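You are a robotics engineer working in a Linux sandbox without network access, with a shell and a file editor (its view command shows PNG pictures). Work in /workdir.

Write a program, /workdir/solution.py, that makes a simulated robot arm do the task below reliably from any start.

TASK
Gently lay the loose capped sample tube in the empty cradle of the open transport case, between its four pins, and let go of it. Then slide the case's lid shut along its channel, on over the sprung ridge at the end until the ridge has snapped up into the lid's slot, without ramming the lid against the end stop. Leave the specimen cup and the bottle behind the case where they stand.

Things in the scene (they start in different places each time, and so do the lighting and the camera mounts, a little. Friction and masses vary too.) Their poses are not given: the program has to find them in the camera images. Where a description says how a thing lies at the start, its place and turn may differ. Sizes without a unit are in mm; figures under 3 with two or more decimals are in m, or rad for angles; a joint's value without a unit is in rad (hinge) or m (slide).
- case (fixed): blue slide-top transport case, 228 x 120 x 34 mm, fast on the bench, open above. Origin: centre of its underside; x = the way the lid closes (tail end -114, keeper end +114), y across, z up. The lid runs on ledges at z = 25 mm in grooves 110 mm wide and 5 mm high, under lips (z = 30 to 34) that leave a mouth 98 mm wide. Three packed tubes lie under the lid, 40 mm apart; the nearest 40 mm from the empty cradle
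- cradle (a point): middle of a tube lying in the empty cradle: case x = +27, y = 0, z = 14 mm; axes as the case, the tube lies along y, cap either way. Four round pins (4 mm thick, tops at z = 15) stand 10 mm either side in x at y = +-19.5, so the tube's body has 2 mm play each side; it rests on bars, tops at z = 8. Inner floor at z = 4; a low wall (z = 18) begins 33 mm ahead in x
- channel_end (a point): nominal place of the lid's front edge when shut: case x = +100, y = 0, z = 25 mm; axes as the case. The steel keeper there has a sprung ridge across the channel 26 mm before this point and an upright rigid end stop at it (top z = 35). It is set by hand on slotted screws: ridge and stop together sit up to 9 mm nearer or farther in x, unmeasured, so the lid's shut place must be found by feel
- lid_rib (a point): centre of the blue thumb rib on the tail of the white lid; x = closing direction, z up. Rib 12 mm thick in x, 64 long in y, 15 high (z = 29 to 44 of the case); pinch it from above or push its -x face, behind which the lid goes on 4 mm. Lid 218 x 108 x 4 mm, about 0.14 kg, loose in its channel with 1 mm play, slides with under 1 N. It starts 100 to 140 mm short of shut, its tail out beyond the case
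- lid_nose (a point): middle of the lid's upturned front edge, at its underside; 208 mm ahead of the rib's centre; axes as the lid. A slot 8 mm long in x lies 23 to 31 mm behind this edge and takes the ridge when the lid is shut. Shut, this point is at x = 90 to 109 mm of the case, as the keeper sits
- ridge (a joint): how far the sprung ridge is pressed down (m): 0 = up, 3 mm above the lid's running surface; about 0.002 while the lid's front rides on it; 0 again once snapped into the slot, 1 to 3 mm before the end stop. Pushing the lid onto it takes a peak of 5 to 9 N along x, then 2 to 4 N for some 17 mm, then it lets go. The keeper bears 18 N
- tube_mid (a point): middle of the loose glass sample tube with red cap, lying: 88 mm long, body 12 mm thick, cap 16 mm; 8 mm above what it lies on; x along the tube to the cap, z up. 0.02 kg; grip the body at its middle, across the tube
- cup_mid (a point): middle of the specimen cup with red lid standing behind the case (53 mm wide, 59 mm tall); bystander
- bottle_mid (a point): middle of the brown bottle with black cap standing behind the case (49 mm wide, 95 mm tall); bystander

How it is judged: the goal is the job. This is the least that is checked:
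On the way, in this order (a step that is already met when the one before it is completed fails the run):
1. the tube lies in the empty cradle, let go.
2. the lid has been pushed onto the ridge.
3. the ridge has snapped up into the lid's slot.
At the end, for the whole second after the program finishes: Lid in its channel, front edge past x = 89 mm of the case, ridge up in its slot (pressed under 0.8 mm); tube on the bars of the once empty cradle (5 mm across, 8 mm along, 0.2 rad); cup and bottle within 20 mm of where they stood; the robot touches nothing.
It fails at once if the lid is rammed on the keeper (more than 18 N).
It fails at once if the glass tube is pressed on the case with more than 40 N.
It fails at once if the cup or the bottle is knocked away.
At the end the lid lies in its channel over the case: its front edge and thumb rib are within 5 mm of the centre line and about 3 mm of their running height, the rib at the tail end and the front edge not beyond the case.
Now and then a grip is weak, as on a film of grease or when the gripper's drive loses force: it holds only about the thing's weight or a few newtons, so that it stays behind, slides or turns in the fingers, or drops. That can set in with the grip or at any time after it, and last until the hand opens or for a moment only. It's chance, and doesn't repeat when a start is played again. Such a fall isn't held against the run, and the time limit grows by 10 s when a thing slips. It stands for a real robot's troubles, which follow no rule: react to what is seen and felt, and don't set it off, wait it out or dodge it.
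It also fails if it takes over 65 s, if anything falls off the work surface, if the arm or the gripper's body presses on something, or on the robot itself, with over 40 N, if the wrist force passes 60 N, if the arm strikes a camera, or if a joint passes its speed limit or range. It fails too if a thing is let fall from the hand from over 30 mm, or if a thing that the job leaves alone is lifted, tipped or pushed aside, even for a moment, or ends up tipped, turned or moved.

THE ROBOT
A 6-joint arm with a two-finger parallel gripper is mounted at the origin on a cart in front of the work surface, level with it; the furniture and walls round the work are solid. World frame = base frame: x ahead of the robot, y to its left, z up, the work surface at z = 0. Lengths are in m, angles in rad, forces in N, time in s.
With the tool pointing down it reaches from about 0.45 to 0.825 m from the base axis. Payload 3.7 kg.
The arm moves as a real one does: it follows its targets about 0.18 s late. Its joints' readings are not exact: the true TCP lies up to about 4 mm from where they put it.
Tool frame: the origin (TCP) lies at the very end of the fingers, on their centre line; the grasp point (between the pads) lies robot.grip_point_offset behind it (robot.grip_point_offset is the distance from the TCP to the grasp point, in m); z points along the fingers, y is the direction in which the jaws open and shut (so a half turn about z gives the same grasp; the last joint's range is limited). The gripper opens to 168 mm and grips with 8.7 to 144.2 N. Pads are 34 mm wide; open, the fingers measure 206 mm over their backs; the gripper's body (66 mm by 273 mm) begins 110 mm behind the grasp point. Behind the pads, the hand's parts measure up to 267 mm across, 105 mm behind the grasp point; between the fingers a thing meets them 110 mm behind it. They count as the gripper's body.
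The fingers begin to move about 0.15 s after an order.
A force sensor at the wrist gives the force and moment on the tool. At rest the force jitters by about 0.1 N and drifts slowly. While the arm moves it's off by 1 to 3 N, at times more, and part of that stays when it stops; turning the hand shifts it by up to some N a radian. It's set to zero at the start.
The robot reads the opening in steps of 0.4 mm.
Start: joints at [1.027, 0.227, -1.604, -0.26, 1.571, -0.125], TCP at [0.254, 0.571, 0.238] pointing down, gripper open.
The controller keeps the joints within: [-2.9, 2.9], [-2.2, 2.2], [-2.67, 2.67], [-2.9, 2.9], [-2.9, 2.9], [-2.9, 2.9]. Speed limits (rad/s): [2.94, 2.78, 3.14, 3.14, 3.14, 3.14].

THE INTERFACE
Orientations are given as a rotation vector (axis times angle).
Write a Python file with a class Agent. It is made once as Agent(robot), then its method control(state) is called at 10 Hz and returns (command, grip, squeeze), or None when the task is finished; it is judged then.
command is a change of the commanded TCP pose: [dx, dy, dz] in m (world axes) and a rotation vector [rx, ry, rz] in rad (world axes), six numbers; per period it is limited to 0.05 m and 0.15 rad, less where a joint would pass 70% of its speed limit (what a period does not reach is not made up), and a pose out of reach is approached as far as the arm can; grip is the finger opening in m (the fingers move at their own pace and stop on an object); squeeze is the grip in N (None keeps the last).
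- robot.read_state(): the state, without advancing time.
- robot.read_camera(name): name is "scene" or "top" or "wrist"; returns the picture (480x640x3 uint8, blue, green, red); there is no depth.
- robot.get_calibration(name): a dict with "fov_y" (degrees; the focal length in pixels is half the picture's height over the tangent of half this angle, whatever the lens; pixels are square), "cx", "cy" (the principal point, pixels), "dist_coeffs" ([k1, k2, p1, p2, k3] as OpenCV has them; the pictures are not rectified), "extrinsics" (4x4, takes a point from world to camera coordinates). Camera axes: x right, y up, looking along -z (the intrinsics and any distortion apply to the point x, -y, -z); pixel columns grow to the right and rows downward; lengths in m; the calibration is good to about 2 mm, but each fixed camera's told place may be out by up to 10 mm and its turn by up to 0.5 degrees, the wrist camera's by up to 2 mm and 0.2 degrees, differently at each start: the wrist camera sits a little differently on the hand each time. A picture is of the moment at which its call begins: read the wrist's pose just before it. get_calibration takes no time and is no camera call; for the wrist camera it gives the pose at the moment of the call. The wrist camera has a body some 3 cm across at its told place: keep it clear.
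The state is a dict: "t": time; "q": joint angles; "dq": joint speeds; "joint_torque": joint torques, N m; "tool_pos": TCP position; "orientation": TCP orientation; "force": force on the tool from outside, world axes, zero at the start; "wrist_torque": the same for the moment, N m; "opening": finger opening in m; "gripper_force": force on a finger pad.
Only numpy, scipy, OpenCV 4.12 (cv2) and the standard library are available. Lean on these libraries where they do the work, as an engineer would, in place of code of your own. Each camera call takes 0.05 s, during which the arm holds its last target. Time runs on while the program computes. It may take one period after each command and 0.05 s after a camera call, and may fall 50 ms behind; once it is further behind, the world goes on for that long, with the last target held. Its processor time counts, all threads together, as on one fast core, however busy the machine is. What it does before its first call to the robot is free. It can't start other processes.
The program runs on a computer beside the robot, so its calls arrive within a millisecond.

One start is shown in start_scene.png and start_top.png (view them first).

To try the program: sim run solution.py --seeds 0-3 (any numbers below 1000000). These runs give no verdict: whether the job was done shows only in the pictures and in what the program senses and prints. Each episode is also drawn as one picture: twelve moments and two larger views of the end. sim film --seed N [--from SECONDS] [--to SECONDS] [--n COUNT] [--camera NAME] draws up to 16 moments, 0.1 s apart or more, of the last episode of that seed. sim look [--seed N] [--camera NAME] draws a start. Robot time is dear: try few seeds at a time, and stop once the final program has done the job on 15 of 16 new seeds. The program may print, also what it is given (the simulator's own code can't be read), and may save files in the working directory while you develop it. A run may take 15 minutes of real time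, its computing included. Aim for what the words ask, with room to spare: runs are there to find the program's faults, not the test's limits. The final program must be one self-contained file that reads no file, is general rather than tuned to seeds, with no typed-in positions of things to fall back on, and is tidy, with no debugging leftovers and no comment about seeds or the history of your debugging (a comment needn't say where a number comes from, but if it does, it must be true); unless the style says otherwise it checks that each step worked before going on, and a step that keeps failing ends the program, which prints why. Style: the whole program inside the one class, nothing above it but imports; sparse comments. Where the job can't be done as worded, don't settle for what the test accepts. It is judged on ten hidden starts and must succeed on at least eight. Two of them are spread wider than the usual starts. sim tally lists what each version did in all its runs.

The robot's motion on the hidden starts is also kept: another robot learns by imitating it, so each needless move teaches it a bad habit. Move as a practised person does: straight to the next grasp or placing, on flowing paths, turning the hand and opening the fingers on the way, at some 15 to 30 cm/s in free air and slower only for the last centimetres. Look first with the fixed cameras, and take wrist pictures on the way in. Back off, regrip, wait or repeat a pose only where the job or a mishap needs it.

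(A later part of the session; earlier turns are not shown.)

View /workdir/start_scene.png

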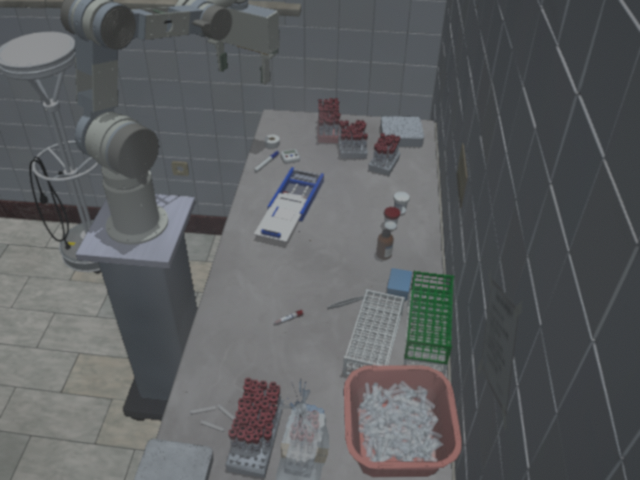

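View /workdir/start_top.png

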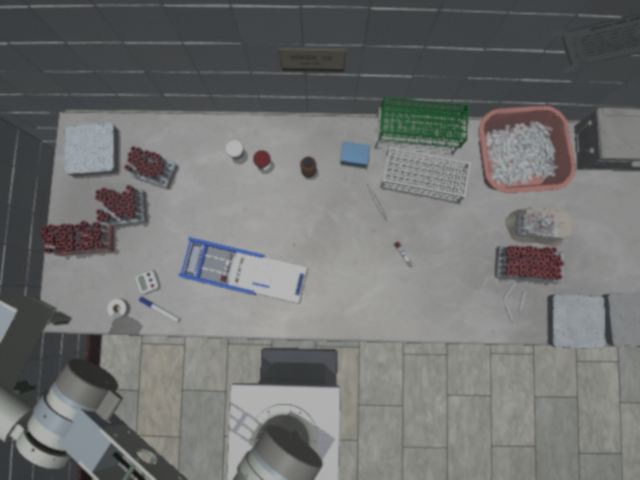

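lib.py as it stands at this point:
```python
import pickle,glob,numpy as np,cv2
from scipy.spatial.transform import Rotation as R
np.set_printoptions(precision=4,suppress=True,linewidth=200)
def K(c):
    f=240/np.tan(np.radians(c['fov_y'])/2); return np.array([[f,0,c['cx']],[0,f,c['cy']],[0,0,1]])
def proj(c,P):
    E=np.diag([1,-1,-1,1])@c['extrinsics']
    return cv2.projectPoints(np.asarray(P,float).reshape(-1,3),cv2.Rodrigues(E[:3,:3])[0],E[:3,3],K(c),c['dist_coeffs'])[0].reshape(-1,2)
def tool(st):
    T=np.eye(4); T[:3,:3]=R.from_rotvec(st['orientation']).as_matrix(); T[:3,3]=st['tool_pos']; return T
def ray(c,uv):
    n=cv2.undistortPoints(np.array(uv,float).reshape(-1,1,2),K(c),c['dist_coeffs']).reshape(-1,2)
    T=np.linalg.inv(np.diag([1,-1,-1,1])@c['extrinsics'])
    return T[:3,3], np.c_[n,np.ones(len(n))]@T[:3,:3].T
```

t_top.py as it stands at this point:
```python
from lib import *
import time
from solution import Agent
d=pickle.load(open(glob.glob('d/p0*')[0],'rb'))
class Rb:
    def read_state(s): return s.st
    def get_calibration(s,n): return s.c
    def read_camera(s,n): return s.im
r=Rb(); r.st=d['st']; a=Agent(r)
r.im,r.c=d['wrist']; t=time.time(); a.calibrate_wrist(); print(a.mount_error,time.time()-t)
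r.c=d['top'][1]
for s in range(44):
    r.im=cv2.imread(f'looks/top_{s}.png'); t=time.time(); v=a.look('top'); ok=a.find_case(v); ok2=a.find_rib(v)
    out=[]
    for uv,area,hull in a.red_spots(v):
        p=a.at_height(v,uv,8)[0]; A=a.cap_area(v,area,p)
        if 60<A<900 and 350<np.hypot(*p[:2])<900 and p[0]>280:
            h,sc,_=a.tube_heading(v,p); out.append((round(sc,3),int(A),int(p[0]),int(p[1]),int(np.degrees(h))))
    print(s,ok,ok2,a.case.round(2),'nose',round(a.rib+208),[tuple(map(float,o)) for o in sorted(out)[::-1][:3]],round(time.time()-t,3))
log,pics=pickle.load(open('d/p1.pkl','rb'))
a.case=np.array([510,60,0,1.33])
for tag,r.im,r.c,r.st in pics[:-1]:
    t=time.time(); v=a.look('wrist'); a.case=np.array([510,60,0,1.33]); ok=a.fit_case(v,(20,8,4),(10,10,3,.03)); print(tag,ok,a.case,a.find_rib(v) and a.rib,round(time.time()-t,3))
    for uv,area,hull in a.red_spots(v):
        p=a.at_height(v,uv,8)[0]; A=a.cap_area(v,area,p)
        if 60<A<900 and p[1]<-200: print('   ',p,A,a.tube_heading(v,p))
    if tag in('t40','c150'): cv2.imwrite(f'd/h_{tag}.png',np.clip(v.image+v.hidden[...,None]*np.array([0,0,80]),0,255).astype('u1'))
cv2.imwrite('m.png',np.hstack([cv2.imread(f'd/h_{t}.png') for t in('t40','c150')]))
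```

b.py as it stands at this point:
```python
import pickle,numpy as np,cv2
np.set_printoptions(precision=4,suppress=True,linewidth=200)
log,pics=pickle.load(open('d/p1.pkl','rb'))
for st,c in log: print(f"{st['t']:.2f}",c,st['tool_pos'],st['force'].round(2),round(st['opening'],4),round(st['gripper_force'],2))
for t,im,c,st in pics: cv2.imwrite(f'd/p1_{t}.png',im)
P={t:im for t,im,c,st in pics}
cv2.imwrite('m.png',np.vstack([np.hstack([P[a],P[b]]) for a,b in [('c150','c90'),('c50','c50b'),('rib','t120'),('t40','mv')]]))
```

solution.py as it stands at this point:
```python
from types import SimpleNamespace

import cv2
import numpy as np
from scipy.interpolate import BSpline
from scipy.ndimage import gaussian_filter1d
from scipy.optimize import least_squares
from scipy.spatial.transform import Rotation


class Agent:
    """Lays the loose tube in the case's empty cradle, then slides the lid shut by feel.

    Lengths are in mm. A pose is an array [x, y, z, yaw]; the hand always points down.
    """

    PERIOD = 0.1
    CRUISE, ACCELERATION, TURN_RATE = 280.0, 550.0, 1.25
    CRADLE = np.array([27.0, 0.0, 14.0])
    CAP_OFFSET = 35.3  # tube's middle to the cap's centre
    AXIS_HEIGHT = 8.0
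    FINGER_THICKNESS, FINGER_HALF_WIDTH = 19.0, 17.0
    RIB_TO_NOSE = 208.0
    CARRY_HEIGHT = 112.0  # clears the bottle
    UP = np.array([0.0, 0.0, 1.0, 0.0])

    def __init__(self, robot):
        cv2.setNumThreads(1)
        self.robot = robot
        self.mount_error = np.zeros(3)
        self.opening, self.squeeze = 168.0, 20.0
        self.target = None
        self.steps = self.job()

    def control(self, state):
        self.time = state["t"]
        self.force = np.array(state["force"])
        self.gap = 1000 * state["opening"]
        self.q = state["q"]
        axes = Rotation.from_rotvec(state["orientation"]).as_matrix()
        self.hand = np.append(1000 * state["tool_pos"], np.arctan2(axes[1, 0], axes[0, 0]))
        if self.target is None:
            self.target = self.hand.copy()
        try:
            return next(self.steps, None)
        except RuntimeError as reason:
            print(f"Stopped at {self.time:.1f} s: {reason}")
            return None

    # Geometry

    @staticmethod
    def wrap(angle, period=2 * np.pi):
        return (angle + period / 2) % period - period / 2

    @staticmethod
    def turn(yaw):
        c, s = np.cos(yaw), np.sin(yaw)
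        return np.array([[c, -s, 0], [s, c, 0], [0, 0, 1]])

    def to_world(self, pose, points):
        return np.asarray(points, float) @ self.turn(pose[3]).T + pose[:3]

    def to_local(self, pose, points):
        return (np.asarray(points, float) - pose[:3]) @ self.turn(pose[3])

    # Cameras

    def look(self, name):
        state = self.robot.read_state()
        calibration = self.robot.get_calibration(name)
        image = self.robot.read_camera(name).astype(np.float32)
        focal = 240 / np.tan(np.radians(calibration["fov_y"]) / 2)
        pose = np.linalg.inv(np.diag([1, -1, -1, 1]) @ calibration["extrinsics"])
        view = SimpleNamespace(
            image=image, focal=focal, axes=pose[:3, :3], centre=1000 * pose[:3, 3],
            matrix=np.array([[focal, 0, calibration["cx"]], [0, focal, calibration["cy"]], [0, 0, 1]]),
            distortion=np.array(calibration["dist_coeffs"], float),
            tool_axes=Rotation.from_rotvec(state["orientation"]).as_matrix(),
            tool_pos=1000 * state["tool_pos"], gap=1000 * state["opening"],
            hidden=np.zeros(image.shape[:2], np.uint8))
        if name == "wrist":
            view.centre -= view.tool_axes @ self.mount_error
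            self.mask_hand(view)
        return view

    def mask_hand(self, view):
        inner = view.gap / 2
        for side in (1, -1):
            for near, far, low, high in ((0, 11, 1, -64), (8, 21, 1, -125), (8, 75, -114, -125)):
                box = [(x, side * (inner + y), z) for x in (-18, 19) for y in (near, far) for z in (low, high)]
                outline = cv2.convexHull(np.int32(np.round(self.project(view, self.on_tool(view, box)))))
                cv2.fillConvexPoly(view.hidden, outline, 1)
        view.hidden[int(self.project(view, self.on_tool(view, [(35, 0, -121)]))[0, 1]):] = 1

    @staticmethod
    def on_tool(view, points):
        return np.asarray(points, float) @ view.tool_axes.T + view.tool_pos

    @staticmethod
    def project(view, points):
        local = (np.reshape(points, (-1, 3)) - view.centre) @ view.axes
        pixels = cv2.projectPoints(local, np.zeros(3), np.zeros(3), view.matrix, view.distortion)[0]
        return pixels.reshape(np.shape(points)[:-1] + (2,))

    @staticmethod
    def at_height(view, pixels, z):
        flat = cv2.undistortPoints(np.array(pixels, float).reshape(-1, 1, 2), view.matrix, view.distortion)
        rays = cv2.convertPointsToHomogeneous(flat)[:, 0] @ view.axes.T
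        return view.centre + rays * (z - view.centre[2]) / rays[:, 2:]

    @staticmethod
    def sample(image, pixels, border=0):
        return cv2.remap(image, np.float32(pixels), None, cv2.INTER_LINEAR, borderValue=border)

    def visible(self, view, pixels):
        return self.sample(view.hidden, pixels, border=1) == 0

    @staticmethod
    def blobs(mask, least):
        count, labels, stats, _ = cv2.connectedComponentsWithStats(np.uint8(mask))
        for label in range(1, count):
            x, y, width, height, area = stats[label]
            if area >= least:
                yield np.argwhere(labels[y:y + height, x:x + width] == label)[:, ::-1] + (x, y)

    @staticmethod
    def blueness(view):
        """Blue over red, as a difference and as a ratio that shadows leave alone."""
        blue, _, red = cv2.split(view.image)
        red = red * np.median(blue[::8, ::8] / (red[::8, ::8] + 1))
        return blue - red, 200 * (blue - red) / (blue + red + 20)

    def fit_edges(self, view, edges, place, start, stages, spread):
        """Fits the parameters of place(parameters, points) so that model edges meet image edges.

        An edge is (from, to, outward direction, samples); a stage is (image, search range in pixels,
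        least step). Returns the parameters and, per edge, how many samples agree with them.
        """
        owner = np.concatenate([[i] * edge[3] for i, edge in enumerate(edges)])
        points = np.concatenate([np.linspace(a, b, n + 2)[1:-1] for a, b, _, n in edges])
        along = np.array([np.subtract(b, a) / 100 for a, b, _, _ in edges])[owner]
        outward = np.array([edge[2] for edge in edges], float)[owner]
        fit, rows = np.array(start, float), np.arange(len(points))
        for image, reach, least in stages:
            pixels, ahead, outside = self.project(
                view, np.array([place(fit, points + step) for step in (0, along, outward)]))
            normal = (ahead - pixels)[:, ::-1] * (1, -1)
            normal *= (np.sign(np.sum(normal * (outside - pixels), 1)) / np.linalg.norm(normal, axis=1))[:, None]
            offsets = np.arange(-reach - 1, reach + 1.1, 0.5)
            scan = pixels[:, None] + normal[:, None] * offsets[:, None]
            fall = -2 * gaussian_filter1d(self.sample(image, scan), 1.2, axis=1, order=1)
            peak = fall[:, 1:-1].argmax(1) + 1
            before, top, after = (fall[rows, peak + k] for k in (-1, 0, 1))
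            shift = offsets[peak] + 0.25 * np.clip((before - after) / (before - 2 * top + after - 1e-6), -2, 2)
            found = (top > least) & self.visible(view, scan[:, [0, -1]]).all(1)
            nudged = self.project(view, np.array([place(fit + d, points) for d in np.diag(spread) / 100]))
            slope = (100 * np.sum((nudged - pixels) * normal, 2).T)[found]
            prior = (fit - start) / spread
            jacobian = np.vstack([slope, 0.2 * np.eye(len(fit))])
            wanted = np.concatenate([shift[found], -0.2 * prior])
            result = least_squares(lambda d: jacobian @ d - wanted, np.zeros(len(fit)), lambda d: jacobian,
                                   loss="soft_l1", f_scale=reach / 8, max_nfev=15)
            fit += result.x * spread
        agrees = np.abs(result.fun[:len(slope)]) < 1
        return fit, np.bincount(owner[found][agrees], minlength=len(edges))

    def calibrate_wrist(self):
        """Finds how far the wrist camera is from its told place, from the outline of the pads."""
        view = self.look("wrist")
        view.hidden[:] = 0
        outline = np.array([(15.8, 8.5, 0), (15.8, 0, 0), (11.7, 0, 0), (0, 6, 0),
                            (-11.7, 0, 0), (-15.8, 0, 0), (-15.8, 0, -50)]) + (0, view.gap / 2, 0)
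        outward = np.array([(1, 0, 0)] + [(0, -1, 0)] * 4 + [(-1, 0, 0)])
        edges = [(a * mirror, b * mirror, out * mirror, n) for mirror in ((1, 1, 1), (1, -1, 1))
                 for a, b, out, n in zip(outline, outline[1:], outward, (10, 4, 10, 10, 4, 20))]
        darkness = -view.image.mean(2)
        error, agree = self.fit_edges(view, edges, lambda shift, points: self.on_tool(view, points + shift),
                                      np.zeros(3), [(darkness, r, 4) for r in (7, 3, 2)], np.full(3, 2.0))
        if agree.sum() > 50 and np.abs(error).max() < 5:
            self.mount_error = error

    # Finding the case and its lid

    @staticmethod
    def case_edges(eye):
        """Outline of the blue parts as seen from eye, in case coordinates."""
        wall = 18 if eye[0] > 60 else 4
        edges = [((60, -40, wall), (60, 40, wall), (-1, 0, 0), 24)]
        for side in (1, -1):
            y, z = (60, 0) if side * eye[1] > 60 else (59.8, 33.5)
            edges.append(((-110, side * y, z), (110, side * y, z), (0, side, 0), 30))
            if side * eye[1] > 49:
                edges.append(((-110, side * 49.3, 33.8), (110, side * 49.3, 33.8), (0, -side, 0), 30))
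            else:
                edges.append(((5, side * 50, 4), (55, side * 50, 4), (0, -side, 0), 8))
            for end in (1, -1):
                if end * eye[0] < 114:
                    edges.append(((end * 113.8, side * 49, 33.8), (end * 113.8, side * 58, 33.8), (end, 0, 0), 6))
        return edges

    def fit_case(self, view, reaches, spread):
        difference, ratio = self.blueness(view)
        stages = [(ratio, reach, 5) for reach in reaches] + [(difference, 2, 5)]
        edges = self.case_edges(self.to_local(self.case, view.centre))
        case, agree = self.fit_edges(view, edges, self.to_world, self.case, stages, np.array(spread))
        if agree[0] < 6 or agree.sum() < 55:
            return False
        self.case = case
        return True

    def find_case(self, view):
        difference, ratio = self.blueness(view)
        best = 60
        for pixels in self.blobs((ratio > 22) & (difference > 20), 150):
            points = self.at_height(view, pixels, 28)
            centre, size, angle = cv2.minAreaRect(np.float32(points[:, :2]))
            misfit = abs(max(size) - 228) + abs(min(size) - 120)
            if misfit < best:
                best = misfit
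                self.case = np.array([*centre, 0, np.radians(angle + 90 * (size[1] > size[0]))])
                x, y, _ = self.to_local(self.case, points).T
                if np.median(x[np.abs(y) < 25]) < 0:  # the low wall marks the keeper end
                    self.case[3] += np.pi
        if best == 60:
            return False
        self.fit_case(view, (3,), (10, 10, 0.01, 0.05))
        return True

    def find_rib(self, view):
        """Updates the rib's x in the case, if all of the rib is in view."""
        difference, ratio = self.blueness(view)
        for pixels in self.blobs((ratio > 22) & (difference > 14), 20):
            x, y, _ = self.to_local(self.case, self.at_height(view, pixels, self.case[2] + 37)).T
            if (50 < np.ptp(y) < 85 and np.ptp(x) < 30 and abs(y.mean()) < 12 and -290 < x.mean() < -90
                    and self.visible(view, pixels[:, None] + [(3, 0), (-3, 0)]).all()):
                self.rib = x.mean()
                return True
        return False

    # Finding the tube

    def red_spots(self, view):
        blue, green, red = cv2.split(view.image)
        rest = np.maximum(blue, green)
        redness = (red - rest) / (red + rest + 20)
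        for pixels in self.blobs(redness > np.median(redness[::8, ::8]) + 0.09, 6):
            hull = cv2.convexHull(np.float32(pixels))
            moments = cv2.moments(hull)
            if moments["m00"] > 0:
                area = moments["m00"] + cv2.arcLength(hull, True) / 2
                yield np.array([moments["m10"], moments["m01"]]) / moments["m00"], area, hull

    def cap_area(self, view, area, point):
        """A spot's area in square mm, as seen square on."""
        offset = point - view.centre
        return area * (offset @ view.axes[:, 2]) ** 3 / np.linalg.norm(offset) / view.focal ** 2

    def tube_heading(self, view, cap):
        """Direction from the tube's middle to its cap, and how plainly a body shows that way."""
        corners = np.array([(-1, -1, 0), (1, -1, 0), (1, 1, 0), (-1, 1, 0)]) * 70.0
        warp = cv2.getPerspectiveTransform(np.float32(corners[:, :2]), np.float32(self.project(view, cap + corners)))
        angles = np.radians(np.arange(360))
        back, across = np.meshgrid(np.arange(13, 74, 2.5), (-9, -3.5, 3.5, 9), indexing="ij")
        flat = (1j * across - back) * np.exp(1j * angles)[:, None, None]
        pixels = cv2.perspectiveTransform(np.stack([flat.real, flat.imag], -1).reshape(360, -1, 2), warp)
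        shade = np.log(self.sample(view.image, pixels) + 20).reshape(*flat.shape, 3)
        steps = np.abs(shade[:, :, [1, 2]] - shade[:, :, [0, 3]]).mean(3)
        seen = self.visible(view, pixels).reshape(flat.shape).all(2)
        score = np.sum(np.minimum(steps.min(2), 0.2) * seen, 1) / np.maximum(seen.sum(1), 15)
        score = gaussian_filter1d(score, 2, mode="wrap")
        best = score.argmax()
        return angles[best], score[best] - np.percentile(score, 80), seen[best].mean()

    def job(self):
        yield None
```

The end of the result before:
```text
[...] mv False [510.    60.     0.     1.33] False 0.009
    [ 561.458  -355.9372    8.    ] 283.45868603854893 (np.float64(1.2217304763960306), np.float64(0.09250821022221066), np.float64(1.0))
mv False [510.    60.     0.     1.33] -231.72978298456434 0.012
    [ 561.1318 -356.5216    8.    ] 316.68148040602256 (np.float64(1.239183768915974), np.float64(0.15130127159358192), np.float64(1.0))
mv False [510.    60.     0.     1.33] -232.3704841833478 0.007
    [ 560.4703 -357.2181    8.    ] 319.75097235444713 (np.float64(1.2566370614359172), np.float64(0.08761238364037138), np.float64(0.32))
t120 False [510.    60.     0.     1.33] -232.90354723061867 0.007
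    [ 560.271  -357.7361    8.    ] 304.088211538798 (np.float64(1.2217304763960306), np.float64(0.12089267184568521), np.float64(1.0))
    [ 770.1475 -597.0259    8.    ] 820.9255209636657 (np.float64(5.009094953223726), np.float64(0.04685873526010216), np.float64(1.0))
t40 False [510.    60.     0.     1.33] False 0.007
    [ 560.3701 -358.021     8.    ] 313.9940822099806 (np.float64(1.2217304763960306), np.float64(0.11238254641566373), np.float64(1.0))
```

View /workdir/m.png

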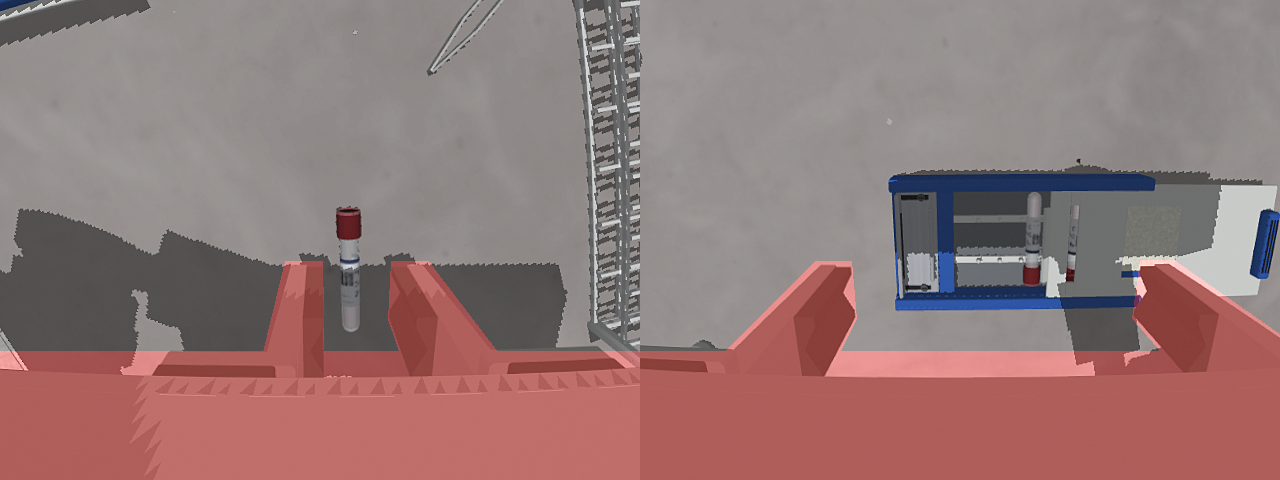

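```bash
cd /workdir; cat > t_top2.py <<'E'
from lib import *
from solution import Agent
d=pickle.load(open(glob.glob('d/p0*')[0],'rb'))
class Rb:
    def read_state(s): return s.st
    def get_calibration(s,n): return s.c
    def read_camera(s,n): return s.im
r=Rb(); r.st=d['st']; a=Agent(r); r.c=d['top'][1]; T=[]
for s in range(44):
    r.im=cv2.imread(f'looks/top_{s}.png'); v=a.look('top')
    for uv,area,hull in a.red_spots(v):
        p=a.at_height(v,uv,8)[0]; A=a.cap_area(v,area,p)
        if 120<A<500 and 350<np.hypot(*p[:2])<830 and p[1]<-100:
            h,sc,_=a.tube_heading(v,p); x,y=np.int32(uv); t=cv2.resize(r.im[y-32:y+32,x-32:x+32],None,fx=3.3,fy=3.3,interpolation=cv2.INTER_CUBIC)
            e=a.project(v,p-90*np.array([[np.cos(h),np.sin(h),0]]))[0]; cv2.circle(t,tuple(np.int32((e-(x-32.5,y-32.5))*3.3).tolist()),2,(0,255,0),-1)
            cv2.putText(t,f'{s} {sc:.3f}',(2,14),0,.5,(0,255,255)); T.append(t)
T+=[T[0]*0]*(-len(T)%9)
cv2.imwrite('m.png',np.vstack([np.hstack(T[i:i+9]) for i in range(0,len(T),9)]))
E
python3 t_top2.py
```

View /workdir/m.png

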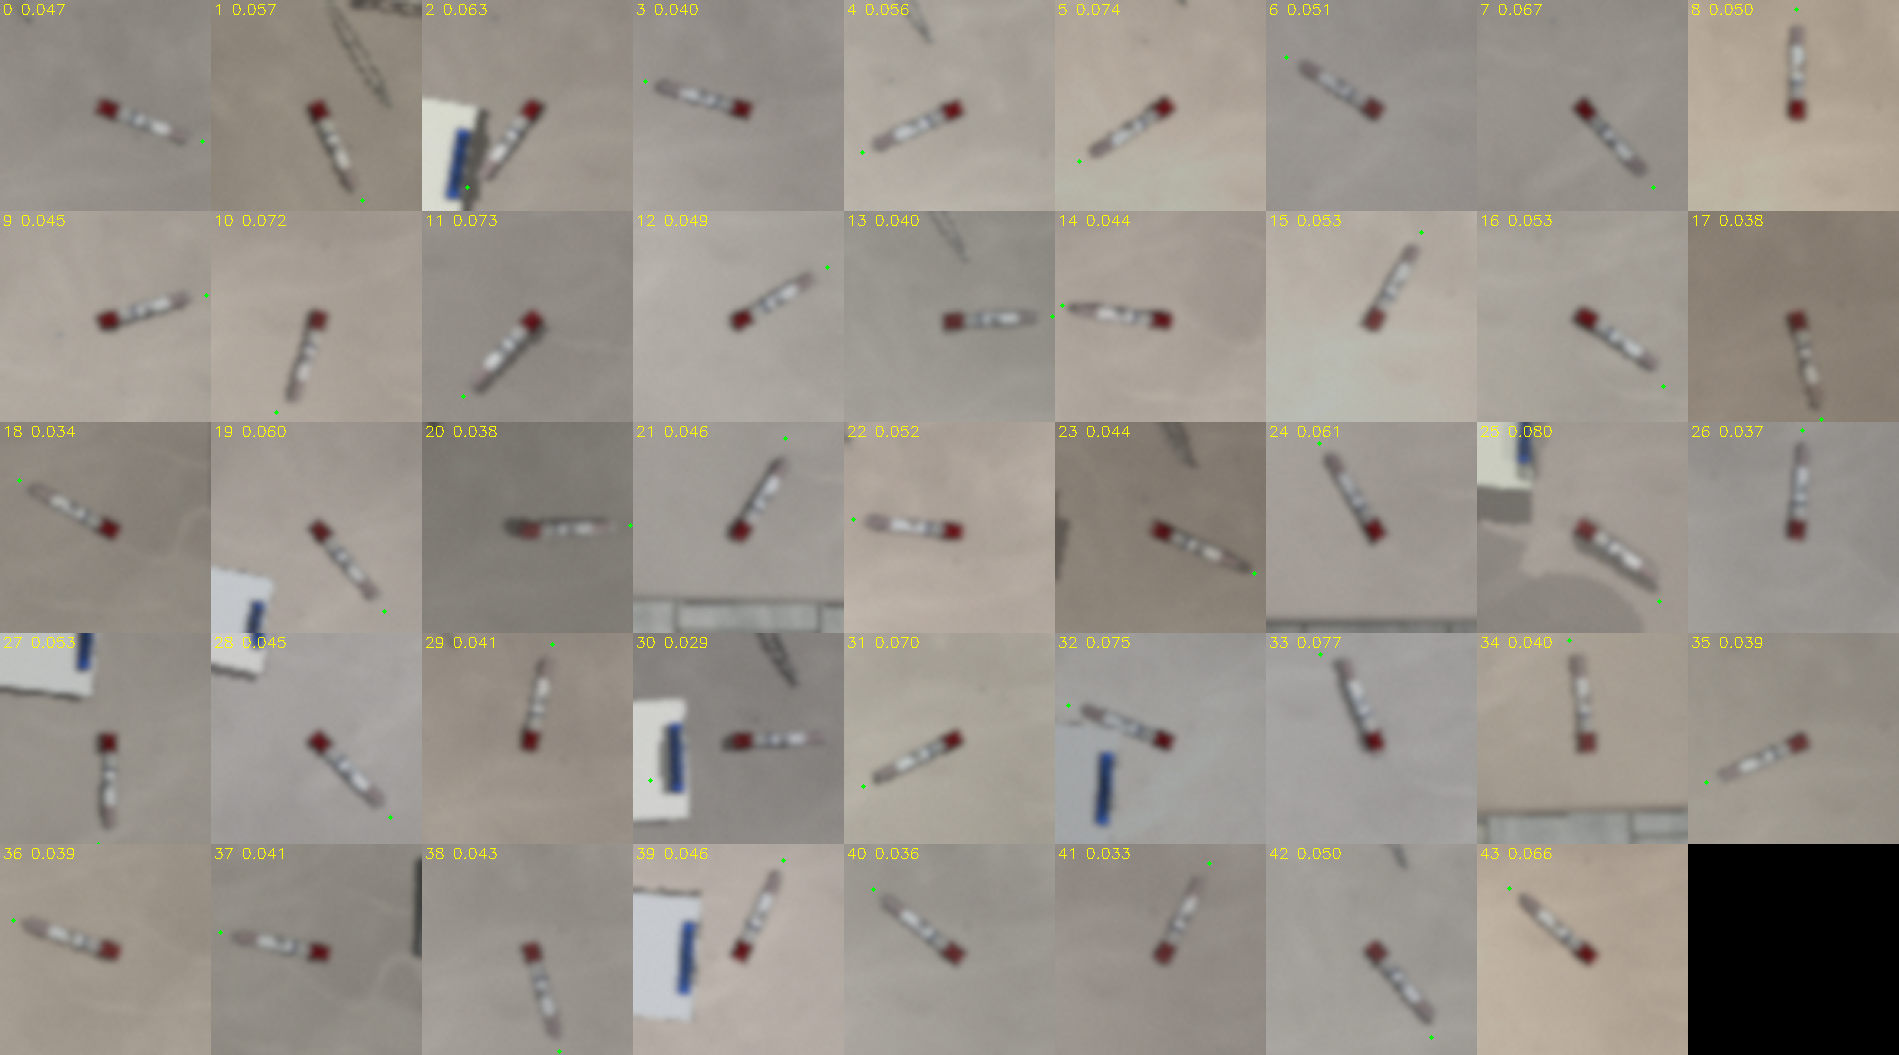

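```bash
cd /workdir; python3 - <<'E'
s=open('solution.py').read()
s=s.replace("[(35, 0, -121)]","[(29, 0, -121)]")
a=s.index("        back, across = np.meshgrid"); b=s.index("        score = gaussian_filter1d(score, 2")
s=s[:a]+'''        back, across = np.meshgrid(np.arange(13, 64, 2.5), (-9, -6, -3.5, 0, 3.5, 6, 9), indexing="ij")
        flat = (1j * across - back) * np.exp(1j * angles)[:, None, None]
        pixels = cv2.perspectiveTransform(np.stack([flat.real, flat.imag], -1).reshape(360, -1, 2), warp)
        shade = np.log(self.sample(view.image.mean(2), pixels) + 20).reshape(flat.shape)
        sides = np.abs(shade[..., [2, 4]] - shade[..., [0, 6]]).min(2)
        label = shade[..., 3] - shade[..., [1, 5]].max(2)
        seen = self.visible(view, pixels).reshape(flat.shape).all(2)
        score = np.sum((sides.clip(0, 0.2) + label.clip(0, 0.2)) * seen, 1) / np.maximum(seen.sum(1), 14)
'''+s[b:]
a=s.index("    def job(self):")
s=s[:a]+'''    def tube_at(self, view, pixel, z):
        cap = self.at_height(view, pixel, z)[0]
        heading, clarity, seen = self.tube_heading(view, cap)
        return np.append(cap - self.turn(heading)[:, 0] * self.CAP_OFFSET, heading), clarity, seen

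    def find_tube(self, view):
        """Looks for a lone cap with a tube's body on it, other than the packed ones."""
        best = 0.02
        spots = list(self.red_spots(view))
        for pixel, area, _ in spots:
            cap = self.at_height(view, pixel, self.case[2] + self.AXIS_HEIGHT)[0]
            x, y, _ = self.to_local(self.case, cap)
            if not (110 < self.cap_area(view, area, cap) < 520 and 300 < np.hypot(*cap[:2]) < 840):
                continue
            if abs(x) < 114 and abs(y) < 60:
                continue
            tube, clarity, _ = self.tube_at(view, pixel, cap[2])
            if clarity > best:
                best, self.tube = clarity, tube
        return best > 0.02

    def track_tube(self, view):
        expected = self.to_world(self.tube, (self.CAP_OFFSET, 0, 0))
        for pixel, area, hull in self.red_spots(view):
            cap = self.at_height(view, pixel, expected[2])[0]
            if (np.linalg.norm(cap - expected) < 40 and 170 < self.cap_area(view, area, cap) < 480
                    and self.visible(view, hull).all()):
                tube, clarity, seen = self.tube_at(view, pixel, cap[2])
                heading = tube[3] if clarity > 0.06 and seen > 0.6 else self.tube[3]
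                self.tube = np.append(cap - self.turn(heading)[:, 0] * self.CAP_OFFSET, heading)
                return True
        return False

    def held_offset(self, view):
        """How far the held tube's middle is from the pads' along the tool's x; None if no cap is seen."""
        hand = np.append(view.tool_pos, np.arctan2(view.tool_axes[1, 0], view.tool_axes[0, 0]))
        for pixel, area, hull in self.red_spots(view):
            outline = self.to_local(hand, self.at_height(view, hull, hand[2] + self.hold_height))
            x = (outline[:, 0].max() + outline[:, 0].min()) / 2 - self.cap_side * self.CAP_OFFSET
            if abs(x) < 14 and abs(outline[:, 1].mean()) < 7 and np.ptp(outline[:, 0]) > 16:
                return x
        return None

    # Moving

    def command(self, pose):
        change, self.target = pose - self.target, np.array(pose)
        return [*change[:3] / 1000, 0, 0, change[3]], self.opening / 1000, self.squeeze

    def travel(self, via, goal, watch=None, speed=0.0, end_speed=0.0):
        """Follows a smooth curve round the via points to goal(), which watch() may refine on the way.

        watch(distance left) is called every period; if it returns True the move is broken off.
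        """
        start, aim = self.target.copy(), goal()
        corners = np.array([start, *via, aim])[:, :3]
        knots = np.r_[0, 0, np.linspace(0, 1, len(corners) - 1), 1, 1]
        path = BSpline(knots, corners, 2)(np.linspace(0, 1, 300))
        lengths = np.r_[0, np.cumsum(np.linalg.norm(np.diff(path, axis=0), axis=1))]
        total, turn = lengths[-1], aim[3] - start[3]
        cruise = min(self.CRUISE, 0.55 * total * self.TURN_RATE / max(abs(turn), 0.01))
        done, shift, before = 0.0, np.zeros(4), self.time - self.PERIOD
        while done < total or np.abs(goal() - aim - shift).max() > 1:
            if watch and watch(total - done):
                return False
            elapsed, before = min(self.time - before, 0.15), self.time
            braking = self.ACCELERATION * self.PERIOD / 2
            stoppable = np.sqrt(braking ** 2 + end_speed ** 2 + 2 * self.ACCELERATION * (total - done)) - braking
            speed = min(cruise, speed + self.ACCELERATION * self.PERIOD, max(stoppable, end_speed, 20))
            done = min(total, done + speed * elapsed)
            share = min(1, done / (0.85 * total))
            shift += np.clip(0.5 * (goal() - aim - shift), (-8, -8, -8, -0.06), (8, 8, 8, 0.06))
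            pose = [*(np.interp(done, lengths, axis) for axis in path.T), start[3] + turn * share ** 2 * (3 - 2 * share)]
            pose += shift
            pose[3] = self.target[3] + np.clip(pose[3] - self.target[3], -0.14, 0.14)
            yield self.command(pose)
        return True

    def lower(self, goal, watch=None, beyond=0.0, limit=3.0):
        """Goes straight down to goal(), or up to beyond past it; returns True if it met something."""
        loads, trim, sent = [self.force[2]], np.zeros(2), [self.target[:2]] * 2
        while True:
            if self.force[2] - np.median(loads[-8:]) > limit:
                yield self.command(np.array([*self.target[:2], self.hand[2] + 0.3, self.target[3]]))
                return True
            loads.append(self.force[2])
            if watch and watch(self.hand[2] - goal()[2]):
                return False
            aim = goal()
            if self.hand[2] < aim[2] - beyond + 0.6:
                return False
            trim = np.clip(trim + 0.25 * (sent[-2] - self.hand[:2]), -4, 4)
            sent.append(aim[:2])
            drop = np.clip(0.33 * (self.target[2] - aim[2]), 1.2, 7)
            floor = aim[2] - beyond - (0.8 if self.target[2] > aim[2] - beyond else aim[2] - beyond - self.target[2] + 0.3)
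            yield self.command(np.array([*aim[:2] + trim, max(self.target[2] - drop, floor),
                                         self.target[3] + np.clip(aim[3] - self.target[3], -0.1, 0.1)]))

    def hold(self, periods):
        for _ in range(periods):
            yield self.command(self.target)

    def case_goal(self, x, y, z):
        """Hand pose at a point of the case, the jaws along the channel and the camera away from the arm."""
        point = self.to_world(self.case, (x, y, z))
        radial = np.arctan2(point[1], point[0])
        return np.append(point, radial + self.wrap(self.case[3] + np.pi / 2 - radial, np.pi))

    def every(self, seconds):
        """True once in the given time; paces the wrist pictures."""
        if self.time - self.last_picture < seconds:
            return False
        self.last_picture = self.time
        return True

    # The job

    def job(self):
        self.last_picture = -1
        top = self.look("top")
        if not (self.find_case(top) and self.find_rib(top) and self.find_tube(top)):
            raise RuntimeError("not found")
        self.calibrate_wrist()
        print("top", self.case, self.rib, self.tube, self.mount_error)
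        yield from self.pick()
        yield from self.place()
        yield from self.shut()

    def pick(self):
        placing = self.case_goal(*self.CRADLE)[3]
        self.grasp_yaw = placing + self.wrap(self.tube[3] - placing, np.pi)

        def grasp():
            self.grasp_yaw += self.wrap(self.tube[3] - self.grasp_yaw, np.pi)
            return np.append(self.tube[:3] - (0, 0, 5.5), self.grasp_yaw)

        def watch(left):
            if left < 330:
                self.opening = 40
            near = np.linalg.norm(self.hand[:2] - self.case[:2]) < 110
            if (near or 8 < left < 260) and self.every(0.3):
                view = self.look("wrist")
                if near and self.fit_case(view, (20, 8, 4), (10, 10, 4, 0.03)):
                    self.tube[2] = self.case[2] + self.AXIS_HEIGHT
                    print("case", self.time, self.case)
                if self.track_tube(view):
                    print("tube", self.time, self.tube)

        above = grasp() + 150 * self.UP
        bow = (self.target + above) / 2
        bow[:2] *= max(1, (1040 / np.hypot(*bow[:2])) - 1)
        yield from self.travel([bow, above], lambda: grasp() + 30 * self.UP, watch, end_speed=70)
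        touched = yield from self.lower(grasp, beyond=8)
        print("touch", touched, self.hand, self.case[2])
        yield self.command(self.target + 1.5 * self.UP)
        self.opening = 0
        yield from self.hold(6)
        self.hold_height = 5.5
        self.cap_side = np.sign(np.cos(self.tube[3] - self.grasp_yaw))
        print("gap", self.gap, self.hand)

    def place(self):
        def seat():
            return self.case_goal(*self.CRADLE - (0, 0, self.hold_height))

        def watch(left):
            if left > 10 and self.every(0.3):
                view = self.look("wrist")
                ok = self.fit_case(view, (12, 6, 3), (5, 5, 3, 0.02))
                print("carry", self.time, ok, self.case, self.held_offset(view), self.find_rib(view) and self.rib)

        via = [pose + (self.CARRY_HEIGHT - pose[2]) * self.UP for pose in (self.target, seat())]
        yield from self.travel(via, lambda: seat() + 35 * self.UP, watch, end_speed=70)
        touched = yield from self.lower(seat, watch, beyond=4)
        print("seat", touched, self.to_local(self.case, self.hand[:3]))
        self.opening = 16
        yield from self.hold(3)
        self.look("wrist")

    def shut(self):
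        def over_rib():
            return self.case_goal(self.rib, 0, 50)

        def watch(left):
            if self.to_local(self.case, self.hand[:3])[2] > 36:
                self.opening = 32
                if self.every(0.3):
                    view = self.look("wrist")
                    print("rib", self.time, self.find_rib(view) and self.rib)

        via = [self.target + 40 * self.UP, self.target + 65 * self.UP, over_rib() + 25 * self.UP]
        yield from self.travel(via, over_rib, watch, end_speed=60)
        yield from self.lower(lambda: self.case_goal(self.rib, 0, 35))
        x = self.rib
        base = self.force.copy()
        while x + 198 < 115:
            x += 7 if x + 198 < 48 else 0.6
            load = -(self.force - base) @ self.turn(self.case[3])[:, 0]
            if load > 11:
                break
            yield self.command(self.case_goal(x, 0, 35))
        yield self.command(self.case_goal(x - 5, 0, 35))
        yield from self.travel([self.case_goal(x - 8, 0, 40)], lambda: self.case_goal(x - 8, 0, 90))
        yield from self.hold(2)
        self.look("wrist")
'''
open('solution.py','w').write(s)
E
cat > wrap.py <<'E'

import pickle, time as _time
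_Base = Agent
class _Rec:
    def __init__(s, r): s.r=r; s.pics=[]; s.grip_point_offset=r.grip_point_offset
    def read_state(s): s.st=s.r.read_state(); return s.st
    def get_calibration(s,n): s.c=s.r.get_calibration(n); return s.c
    def read_camera(s,n):
        im=s.r.read_camera(n); s.pics.append((n,im,s.c,s.st)); return im
class Agent(_Base):
    def __init__(s, robot):
        np.set_printoptions(precision=2, suppress=True)
        s.rec=_Rec(robot); s.log=[]; super().__init__(s.rec)
    def control(s, st):
        c=None
        try:
            c=super().control(st)
            #HOOK
            return c
        finally:
            s.log.append((st,s.target.copy(),getattr(s,'case',np.zeros(4)).copy(),s.opening))
            if c is None: pickle.dump((s.log,s.rec.pics,s.mount_error),open(f'/workdir/d/r_{s.rec.pics[0][2]["fov_y"]:.4f}_{_time.time():.0f}.pkl','wb')); print('REC',f'{s.rec.pics[0][2]["fov_y"]:.4f}')
E
cat > dev.sh <<'E'
cat solution.py wrap.py > dev.py; sim run dev.py --seeds $1
E
cat > lg.py <<'E'
from lib import *
import sys,os
def load(key): return pickle.load(open(max(glob.glob(f'd/r_{key}*'),key=os.path.getmtime),'rb'))
if __name__=='__main__':
  log,pics,me=load(sys.argv[1]); t0,t1=map(float,sys.argv[2:4])
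  np.set_printoptions(precision=2,suppress=True,linewidth=200,floatmode='fixed')
  for st,tg,case,op in log:
    if t0<=st['t']<=t1:
        M=R.from_euler('z',case[3]).as_matrix()
        print(f"{st['t']:.2f}",'cmd',(tg[:3]-case[:3])@M,'at',(st['tool_pos']*1000-case[:3])@M,'F',st['force']@M,'M',st['wrist_torque']@M,f"gap {st['opening']*1000:.1f} gf {st['gripper_force']:.1f}")
E
python3 t_top2.py; bash dev.sh 0
```

View /workdir/m.png

```text
seed 0: ran (25.35 s)
  peaks (forces smoothed over 0.04 s; joint_speed as a share of its limit): {'wrist_N': 56.46, 'joint_speed': 0.57}
  printed:
    top [512.21  58.26  -0.     1.32] -228.99999007564534 [ 555.37 -392.95    8.      1.24] [-0.99  0.41 -2.05]
    case 2.2 [502.62  55.28  -4.02   1.33]
    case 2.55 [502.29  55.84  -3.28   1.33]
    case 2.9 [501.53  56.72  -3.73   1.33]
    tube 3.8 [ 548.6  -392.39    4.27    1.24]
    tube 4.15 [ 548.69 -392.11    4.27    1.24]
    touch True [ 549.15 -391.7    -1.7     1.24] -3.7255313649324417
    gap 11.594 [ 548.22 -392.02    0.67    1.24]
    carry 6.5 False [501.53  56.72  -3.73   1.33] 0.16767660296595466 False
    carry 6.85 False [501.53  56.72  -3.73   1.33] 0.1590448996306435 False
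    carry 7.2 False [501.53  56.72  -3.73   1.33] 0.1791114360073891 -226.77693011255764
    carry 7.55 False [501.53  56.72  -3.73   1.33] 0.1815012660358164 -226.80749271273987
    carry 7.9 True [502.01  57.72  -0.64   1.34] 0.17555064862448688 -226.69834639048233
    carry 8.25 True [502.59  57.18  -1.19   1.33] 0.15164892549617548 False
    carry 8.6 True [502.81  56.92  -3.11   1.33] -0.18873168283447228 -226.11798831764224
    carry 9.05 True [503.38  55.97  -3.53   1.33] -0.11002792985180321 False
    seat True [27.77 -0.9  38.49]
    rib 9.7 False
    rib 10.0 False
    rib 10.35 False
    rib 10.7 -225.15101104309628
    rib 11.05 False
    REC 54.7888
seed 0 drawn, picture: /workdir/pics/film_3_0.png
1 run
```

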